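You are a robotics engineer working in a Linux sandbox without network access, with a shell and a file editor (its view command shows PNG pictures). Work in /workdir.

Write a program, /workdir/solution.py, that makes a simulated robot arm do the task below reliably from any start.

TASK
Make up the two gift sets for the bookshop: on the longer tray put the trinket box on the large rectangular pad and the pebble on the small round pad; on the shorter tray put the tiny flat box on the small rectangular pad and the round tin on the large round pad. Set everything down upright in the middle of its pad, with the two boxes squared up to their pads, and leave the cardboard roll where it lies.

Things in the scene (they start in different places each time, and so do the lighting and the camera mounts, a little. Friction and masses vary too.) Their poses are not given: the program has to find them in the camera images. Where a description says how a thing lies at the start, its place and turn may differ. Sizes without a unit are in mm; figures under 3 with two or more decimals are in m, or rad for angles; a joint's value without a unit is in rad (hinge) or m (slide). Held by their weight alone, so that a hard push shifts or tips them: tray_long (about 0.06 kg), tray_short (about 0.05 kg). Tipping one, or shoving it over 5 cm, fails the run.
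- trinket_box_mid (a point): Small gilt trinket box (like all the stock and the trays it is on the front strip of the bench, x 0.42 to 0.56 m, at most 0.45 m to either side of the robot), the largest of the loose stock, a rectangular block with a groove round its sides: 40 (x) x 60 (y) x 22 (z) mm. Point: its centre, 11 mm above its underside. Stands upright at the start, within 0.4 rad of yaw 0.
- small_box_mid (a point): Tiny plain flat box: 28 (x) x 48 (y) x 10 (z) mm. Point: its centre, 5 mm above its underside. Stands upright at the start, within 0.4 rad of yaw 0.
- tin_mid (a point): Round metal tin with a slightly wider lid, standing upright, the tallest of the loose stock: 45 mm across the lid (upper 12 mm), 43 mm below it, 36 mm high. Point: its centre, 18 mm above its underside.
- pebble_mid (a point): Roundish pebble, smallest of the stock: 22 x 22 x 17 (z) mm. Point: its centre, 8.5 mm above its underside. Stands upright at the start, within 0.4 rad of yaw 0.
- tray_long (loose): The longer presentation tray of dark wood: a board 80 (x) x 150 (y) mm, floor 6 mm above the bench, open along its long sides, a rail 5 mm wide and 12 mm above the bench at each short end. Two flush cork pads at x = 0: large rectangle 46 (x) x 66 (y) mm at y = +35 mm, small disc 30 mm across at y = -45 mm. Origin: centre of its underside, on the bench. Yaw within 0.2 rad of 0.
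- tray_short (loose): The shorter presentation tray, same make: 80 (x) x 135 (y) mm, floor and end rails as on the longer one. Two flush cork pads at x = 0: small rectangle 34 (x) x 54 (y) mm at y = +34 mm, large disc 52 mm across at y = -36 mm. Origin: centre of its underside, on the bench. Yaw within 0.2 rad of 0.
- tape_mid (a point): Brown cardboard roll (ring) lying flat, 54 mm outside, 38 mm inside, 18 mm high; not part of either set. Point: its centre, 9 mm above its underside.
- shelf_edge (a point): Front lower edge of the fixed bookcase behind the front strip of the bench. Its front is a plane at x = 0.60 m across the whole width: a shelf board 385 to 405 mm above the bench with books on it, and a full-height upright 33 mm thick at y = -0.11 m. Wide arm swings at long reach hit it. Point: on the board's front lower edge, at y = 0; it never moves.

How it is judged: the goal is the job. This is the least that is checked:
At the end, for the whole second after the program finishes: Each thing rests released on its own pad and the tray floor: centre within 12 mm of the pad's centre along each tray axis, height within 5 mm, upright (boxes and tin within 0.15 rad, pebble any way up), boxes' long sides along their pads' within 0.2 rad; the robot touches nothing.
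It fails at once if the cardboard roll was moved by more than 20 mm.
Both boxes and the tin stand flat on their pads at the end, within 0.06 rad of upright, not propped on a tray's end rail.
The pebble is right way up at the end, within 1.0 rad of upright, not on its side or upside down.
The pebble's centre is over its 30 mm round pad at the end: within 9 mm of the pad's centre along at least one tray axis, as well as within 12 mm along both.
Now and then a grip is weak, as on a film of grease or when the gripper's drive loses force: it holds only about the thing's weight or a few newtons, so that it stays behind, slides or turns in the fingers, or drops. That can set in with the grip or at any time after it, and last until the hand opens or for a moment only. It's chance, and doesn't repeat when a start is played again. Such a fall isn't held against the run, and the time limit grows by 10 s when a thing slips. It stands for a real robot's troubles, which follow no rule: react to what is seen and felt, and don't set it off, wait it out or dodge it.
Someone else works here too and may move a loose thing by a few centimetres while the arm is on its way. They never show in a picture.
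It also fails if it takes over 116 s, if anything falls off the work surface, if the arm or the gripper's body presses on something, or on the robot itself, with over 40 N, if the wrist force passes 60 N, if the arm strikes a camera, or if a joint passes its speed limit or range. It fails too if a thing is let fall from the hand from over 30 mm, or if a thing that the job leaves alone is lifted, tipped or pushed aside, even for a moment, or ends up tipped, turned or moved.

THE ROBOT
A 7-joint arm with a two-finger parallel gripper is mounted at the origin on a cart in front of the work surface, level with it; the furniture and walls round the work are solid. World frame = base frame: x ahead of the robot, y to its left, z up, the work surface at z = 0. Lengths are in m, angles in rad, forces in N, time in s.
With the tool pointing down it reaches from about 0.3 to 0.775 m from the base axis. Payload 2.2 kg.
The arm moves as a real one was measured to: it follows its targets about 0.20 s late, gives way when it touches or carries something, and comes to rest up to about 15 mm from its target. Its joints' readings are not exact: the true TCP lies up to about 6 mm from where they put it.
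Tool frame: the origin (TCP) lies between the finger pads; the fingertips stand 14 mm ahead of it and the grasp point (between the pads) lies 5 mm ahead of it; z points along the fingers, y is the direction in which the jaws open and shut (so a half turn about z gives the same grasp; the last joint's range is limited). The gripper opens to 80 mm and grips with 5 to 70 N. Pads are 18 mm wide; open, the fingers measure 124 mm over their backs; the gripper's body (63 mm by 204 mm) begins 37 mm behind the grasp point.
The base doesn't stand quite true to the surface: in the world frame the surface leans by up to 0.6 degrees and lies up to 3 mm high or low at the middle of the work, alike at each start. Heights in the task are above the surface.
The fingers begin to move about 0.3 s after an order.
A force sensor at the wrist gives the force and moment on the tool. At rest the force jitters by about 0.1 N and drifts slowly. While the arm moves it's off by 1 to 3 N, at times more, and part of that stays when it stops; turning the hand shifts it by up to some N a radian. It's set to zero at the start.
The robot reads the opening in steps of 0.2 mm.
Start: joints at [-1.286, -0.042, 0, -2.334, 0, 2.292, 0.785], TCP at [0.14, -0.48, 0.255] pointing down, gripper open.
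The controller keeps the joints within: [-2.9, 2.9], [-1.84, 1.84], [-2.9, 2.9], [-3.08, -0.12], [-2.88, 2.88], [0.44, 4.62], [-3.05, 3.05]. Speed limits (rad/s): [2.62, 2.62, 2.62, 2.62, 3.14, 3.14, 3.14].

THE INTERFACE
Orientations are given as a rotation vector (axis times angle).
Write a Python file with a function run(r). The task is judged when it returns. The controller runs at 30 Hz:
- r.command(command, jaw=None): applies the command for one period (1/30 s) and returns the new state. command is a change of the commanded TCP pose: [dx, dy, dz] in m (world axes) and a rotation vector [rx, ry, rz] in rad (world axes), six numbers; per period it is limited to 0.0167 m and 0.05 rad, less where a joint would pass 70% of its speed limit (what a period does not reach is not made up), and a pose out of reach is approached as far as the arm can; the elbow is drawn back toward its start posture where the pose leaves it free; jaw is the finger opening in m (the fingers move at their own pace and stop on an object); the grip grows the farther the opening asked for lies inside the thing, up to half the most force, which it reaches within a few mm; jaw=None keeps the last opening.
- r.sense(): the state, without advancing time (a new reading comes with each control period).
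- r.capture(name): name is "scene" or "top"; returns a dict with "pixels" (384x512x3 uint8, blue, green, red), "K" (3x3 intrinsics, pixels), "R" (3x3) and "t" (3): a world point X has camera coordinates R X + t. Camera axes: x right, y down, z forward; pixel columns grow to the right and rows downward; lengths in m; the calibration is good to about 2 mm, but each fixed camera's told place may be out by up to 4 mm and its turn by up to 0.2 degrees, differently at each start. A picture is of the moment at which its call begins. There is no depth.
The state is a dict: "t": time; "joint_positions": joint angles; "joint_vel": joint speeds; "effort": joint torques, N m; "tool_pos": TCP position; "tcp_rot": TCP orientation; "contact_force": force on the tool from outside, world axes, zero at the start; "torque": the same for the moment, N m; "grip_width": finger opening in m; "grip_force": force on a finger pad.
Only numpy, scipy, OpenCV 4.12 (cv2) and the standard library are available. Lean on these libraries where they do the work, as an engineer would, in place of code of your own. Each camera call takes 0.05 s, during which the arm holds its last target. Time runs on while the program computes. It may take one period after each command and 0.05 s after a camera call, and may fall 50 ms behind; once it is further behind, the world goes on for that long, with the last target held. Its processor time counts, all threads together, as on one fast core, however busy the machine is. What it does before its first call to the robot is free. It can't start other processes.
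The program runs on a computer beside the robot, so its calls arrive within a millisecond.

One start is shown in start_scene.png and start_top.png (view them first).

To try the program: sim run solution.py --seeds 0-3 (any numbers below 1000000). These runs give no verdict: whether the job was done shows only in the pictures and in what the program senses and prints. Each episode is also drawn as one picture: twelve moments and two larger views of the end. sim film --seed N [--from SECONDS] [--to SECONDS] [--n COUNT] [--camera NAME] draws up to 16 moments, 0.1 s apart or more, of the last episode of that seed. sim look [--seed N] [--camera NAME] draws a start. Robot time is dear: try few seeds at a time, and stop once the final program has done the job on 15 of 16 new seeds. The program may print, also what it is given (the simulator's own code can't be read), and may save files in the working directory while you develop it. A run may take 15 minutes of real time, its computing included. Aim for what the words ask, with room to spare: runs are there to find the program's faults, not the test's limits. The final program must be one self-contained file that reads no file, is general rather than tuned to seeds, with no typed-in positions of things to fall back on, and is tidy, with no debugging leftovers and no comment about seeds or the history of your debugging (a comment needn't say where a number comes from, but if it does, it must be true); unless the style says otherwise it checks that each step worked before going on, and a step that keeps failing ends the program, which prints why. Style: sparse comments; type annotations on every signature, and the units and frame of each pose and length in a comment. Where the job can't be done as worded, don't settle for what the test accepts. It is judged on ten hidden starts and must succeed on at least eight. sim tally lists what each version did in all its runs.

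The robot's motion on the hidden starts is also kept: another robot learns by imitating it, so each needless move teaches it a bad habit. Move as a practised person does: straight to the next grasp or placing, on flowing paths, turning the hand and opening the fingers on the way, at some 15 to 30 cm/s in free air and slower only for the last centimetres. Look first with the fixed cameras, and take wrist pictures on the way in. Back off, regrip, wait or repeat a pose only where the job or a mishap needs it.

View /workdir/start_scene.png

View /workdir/start_top.png

```bash
cd /workdir; ls -la; sim --help; nproc; python3 -V
```

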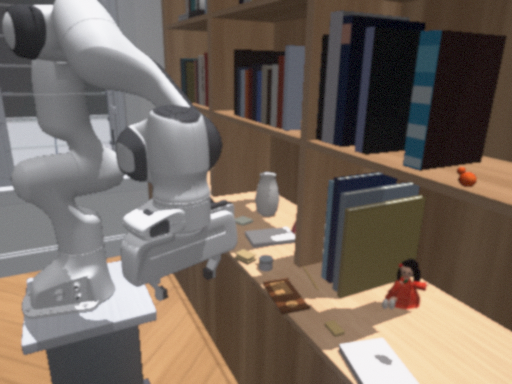

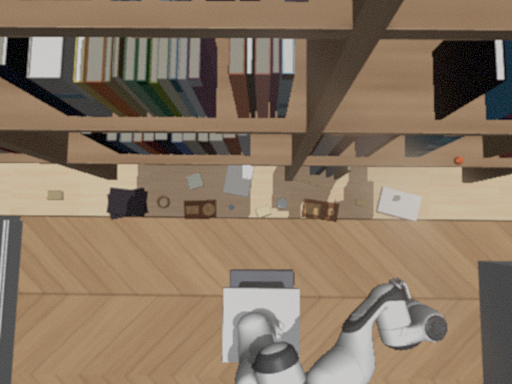

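```text
total 624
drwxr-xr-x  3 agent agent   4096 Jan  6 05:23 .
drwxr-xr-x 23 root  root    4096 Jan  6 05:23 ..
drwxr-xr-x  2 agent agent   4096 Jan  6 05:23 pics
-rw-r--r--  1 agent agent 305088 Jan  1  1970 start_scene.png
-rw-r--r--  1 agent agent 315500 Jan  1  1970 start_top.png
usage: sim [-h] {run,look,film,tally} ...

positional arguments:
  {run,look,film,tally}

options:
  -h, --help            show this help message and exit
4
Python 3.13.15
```

```bash
cd /workdir; for c in run look film tally; do sim $c --help; done; ls pics; python3 -c "
import cv2
a=cv2.imread('start_top.png');print(a.shape)
cv2.imwrite('/tmp/a.png',cv2.resize(a[150:235,130:400],None,fx=6,fy=6,interpolation=cv2.INTER_CUBIC))
a=cv2.imread('start_scene.png')
cv2.imwrite('/tmp/b.png',cv2.resize(a[180:384,190:430],None,fx=5,fy=5,interpolation=cv2.INTER_CUBIC))
"; pip list 2>/dev/null
```

View /tmp/a.png

View /tmp/b.png

```text
usage: sim run [-h] [--seeds SEEDS] [--film] program

positional arguments:
  program

options:
  -h, --help     show this help message and exit
  --seeds SEEDS
  --film
usage: sim look [-h] [--seed SEED] [--camera CAMERA]

options:
  -h, --help       show this help message and exit
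  --seed SEED
  --camera CAMERA
usage: sim film [-h] [--seed SEED] [--from START] [--to STOP] [--n N]
                [--camera CAMERA]

options:
  -h, --help       show this help message and exit
  --seed SEED
  --from START
  --to STOP
  --n N
  --camera CAMERA
usage: sim tally [-h] [program]

positional arguments:
  program

options:
  -h, --help  show this help message and exit
(384, 512, 3)
```

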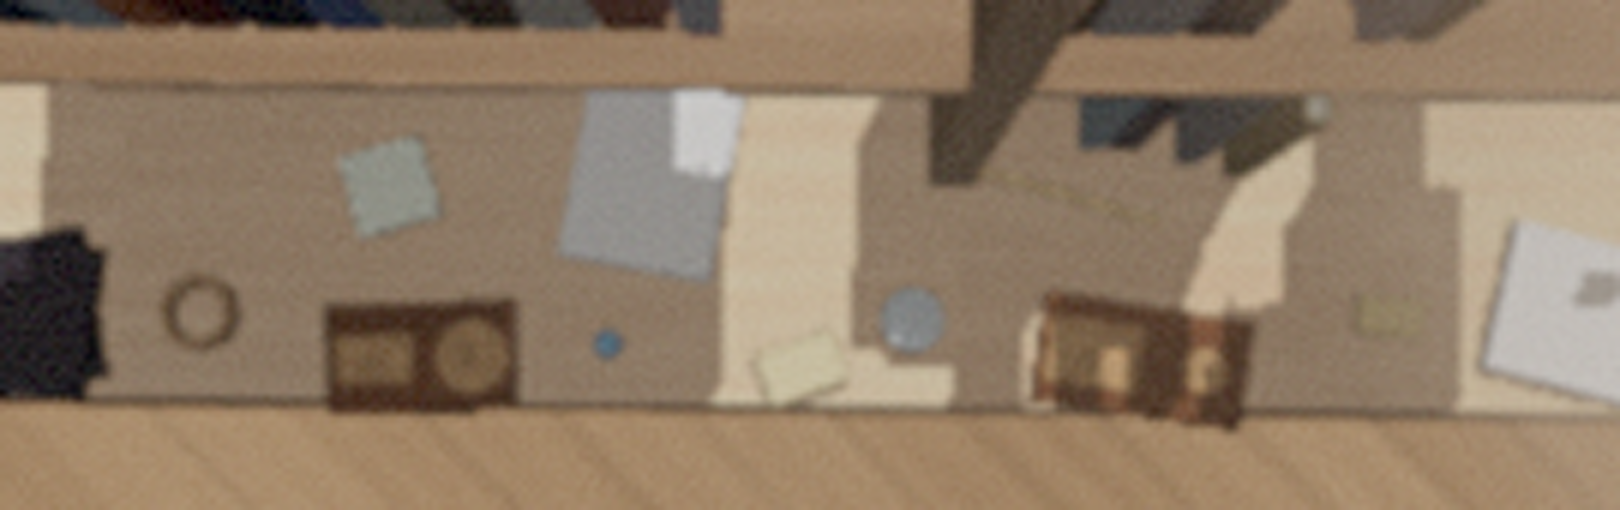

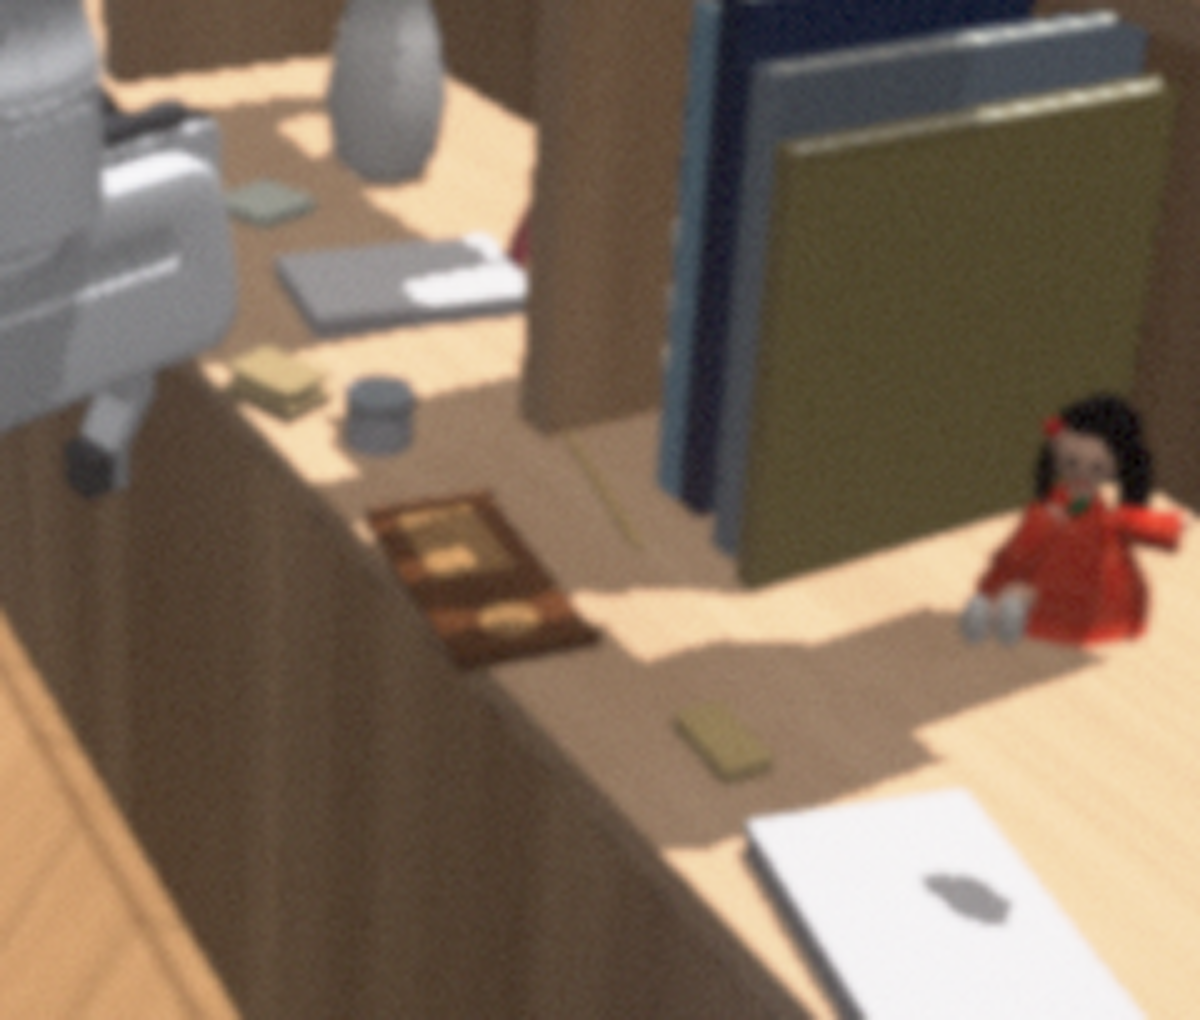

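```bash
cd /workdir; time sim look --seed 0; sim look --seed 1 --camera top; sim look --seed 1 --camera wrist; ls -la pics .
```

```text
picture: /workdir/pics/look_1.png
picture: /workdir/pics/look_2.png
.:
total 624
drwxr-xr-x  3 agent agent   4096 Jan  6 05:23 .
drwxr-xr-x 23 root  root    4096 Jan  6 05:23 ..
drwxr-xr-x  2 agent agent   4096 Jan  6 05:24 pics
-rw-r--r--  1 agent agent 305088 Jan  1  1970 start_scene.png
-rw-r--r--  1 agent agent 315500 Jan  1  1970 start_top.png

pics:
total 616
drwxr-xr-x 2 agent agent   4096 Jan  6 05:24 .
drwxr-xr-x 3 agent agent   4096 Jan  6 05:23 ..
-rw-r--r-- 1 agent agent 296280 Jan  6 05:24 look_1.png
-rw-r--r-- 1 agent agent 319587 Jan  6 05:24 look_2.png

real	0m3.750s
user	0m0.030s
sys	0m0.004s
refused: cameras: scene, top
```

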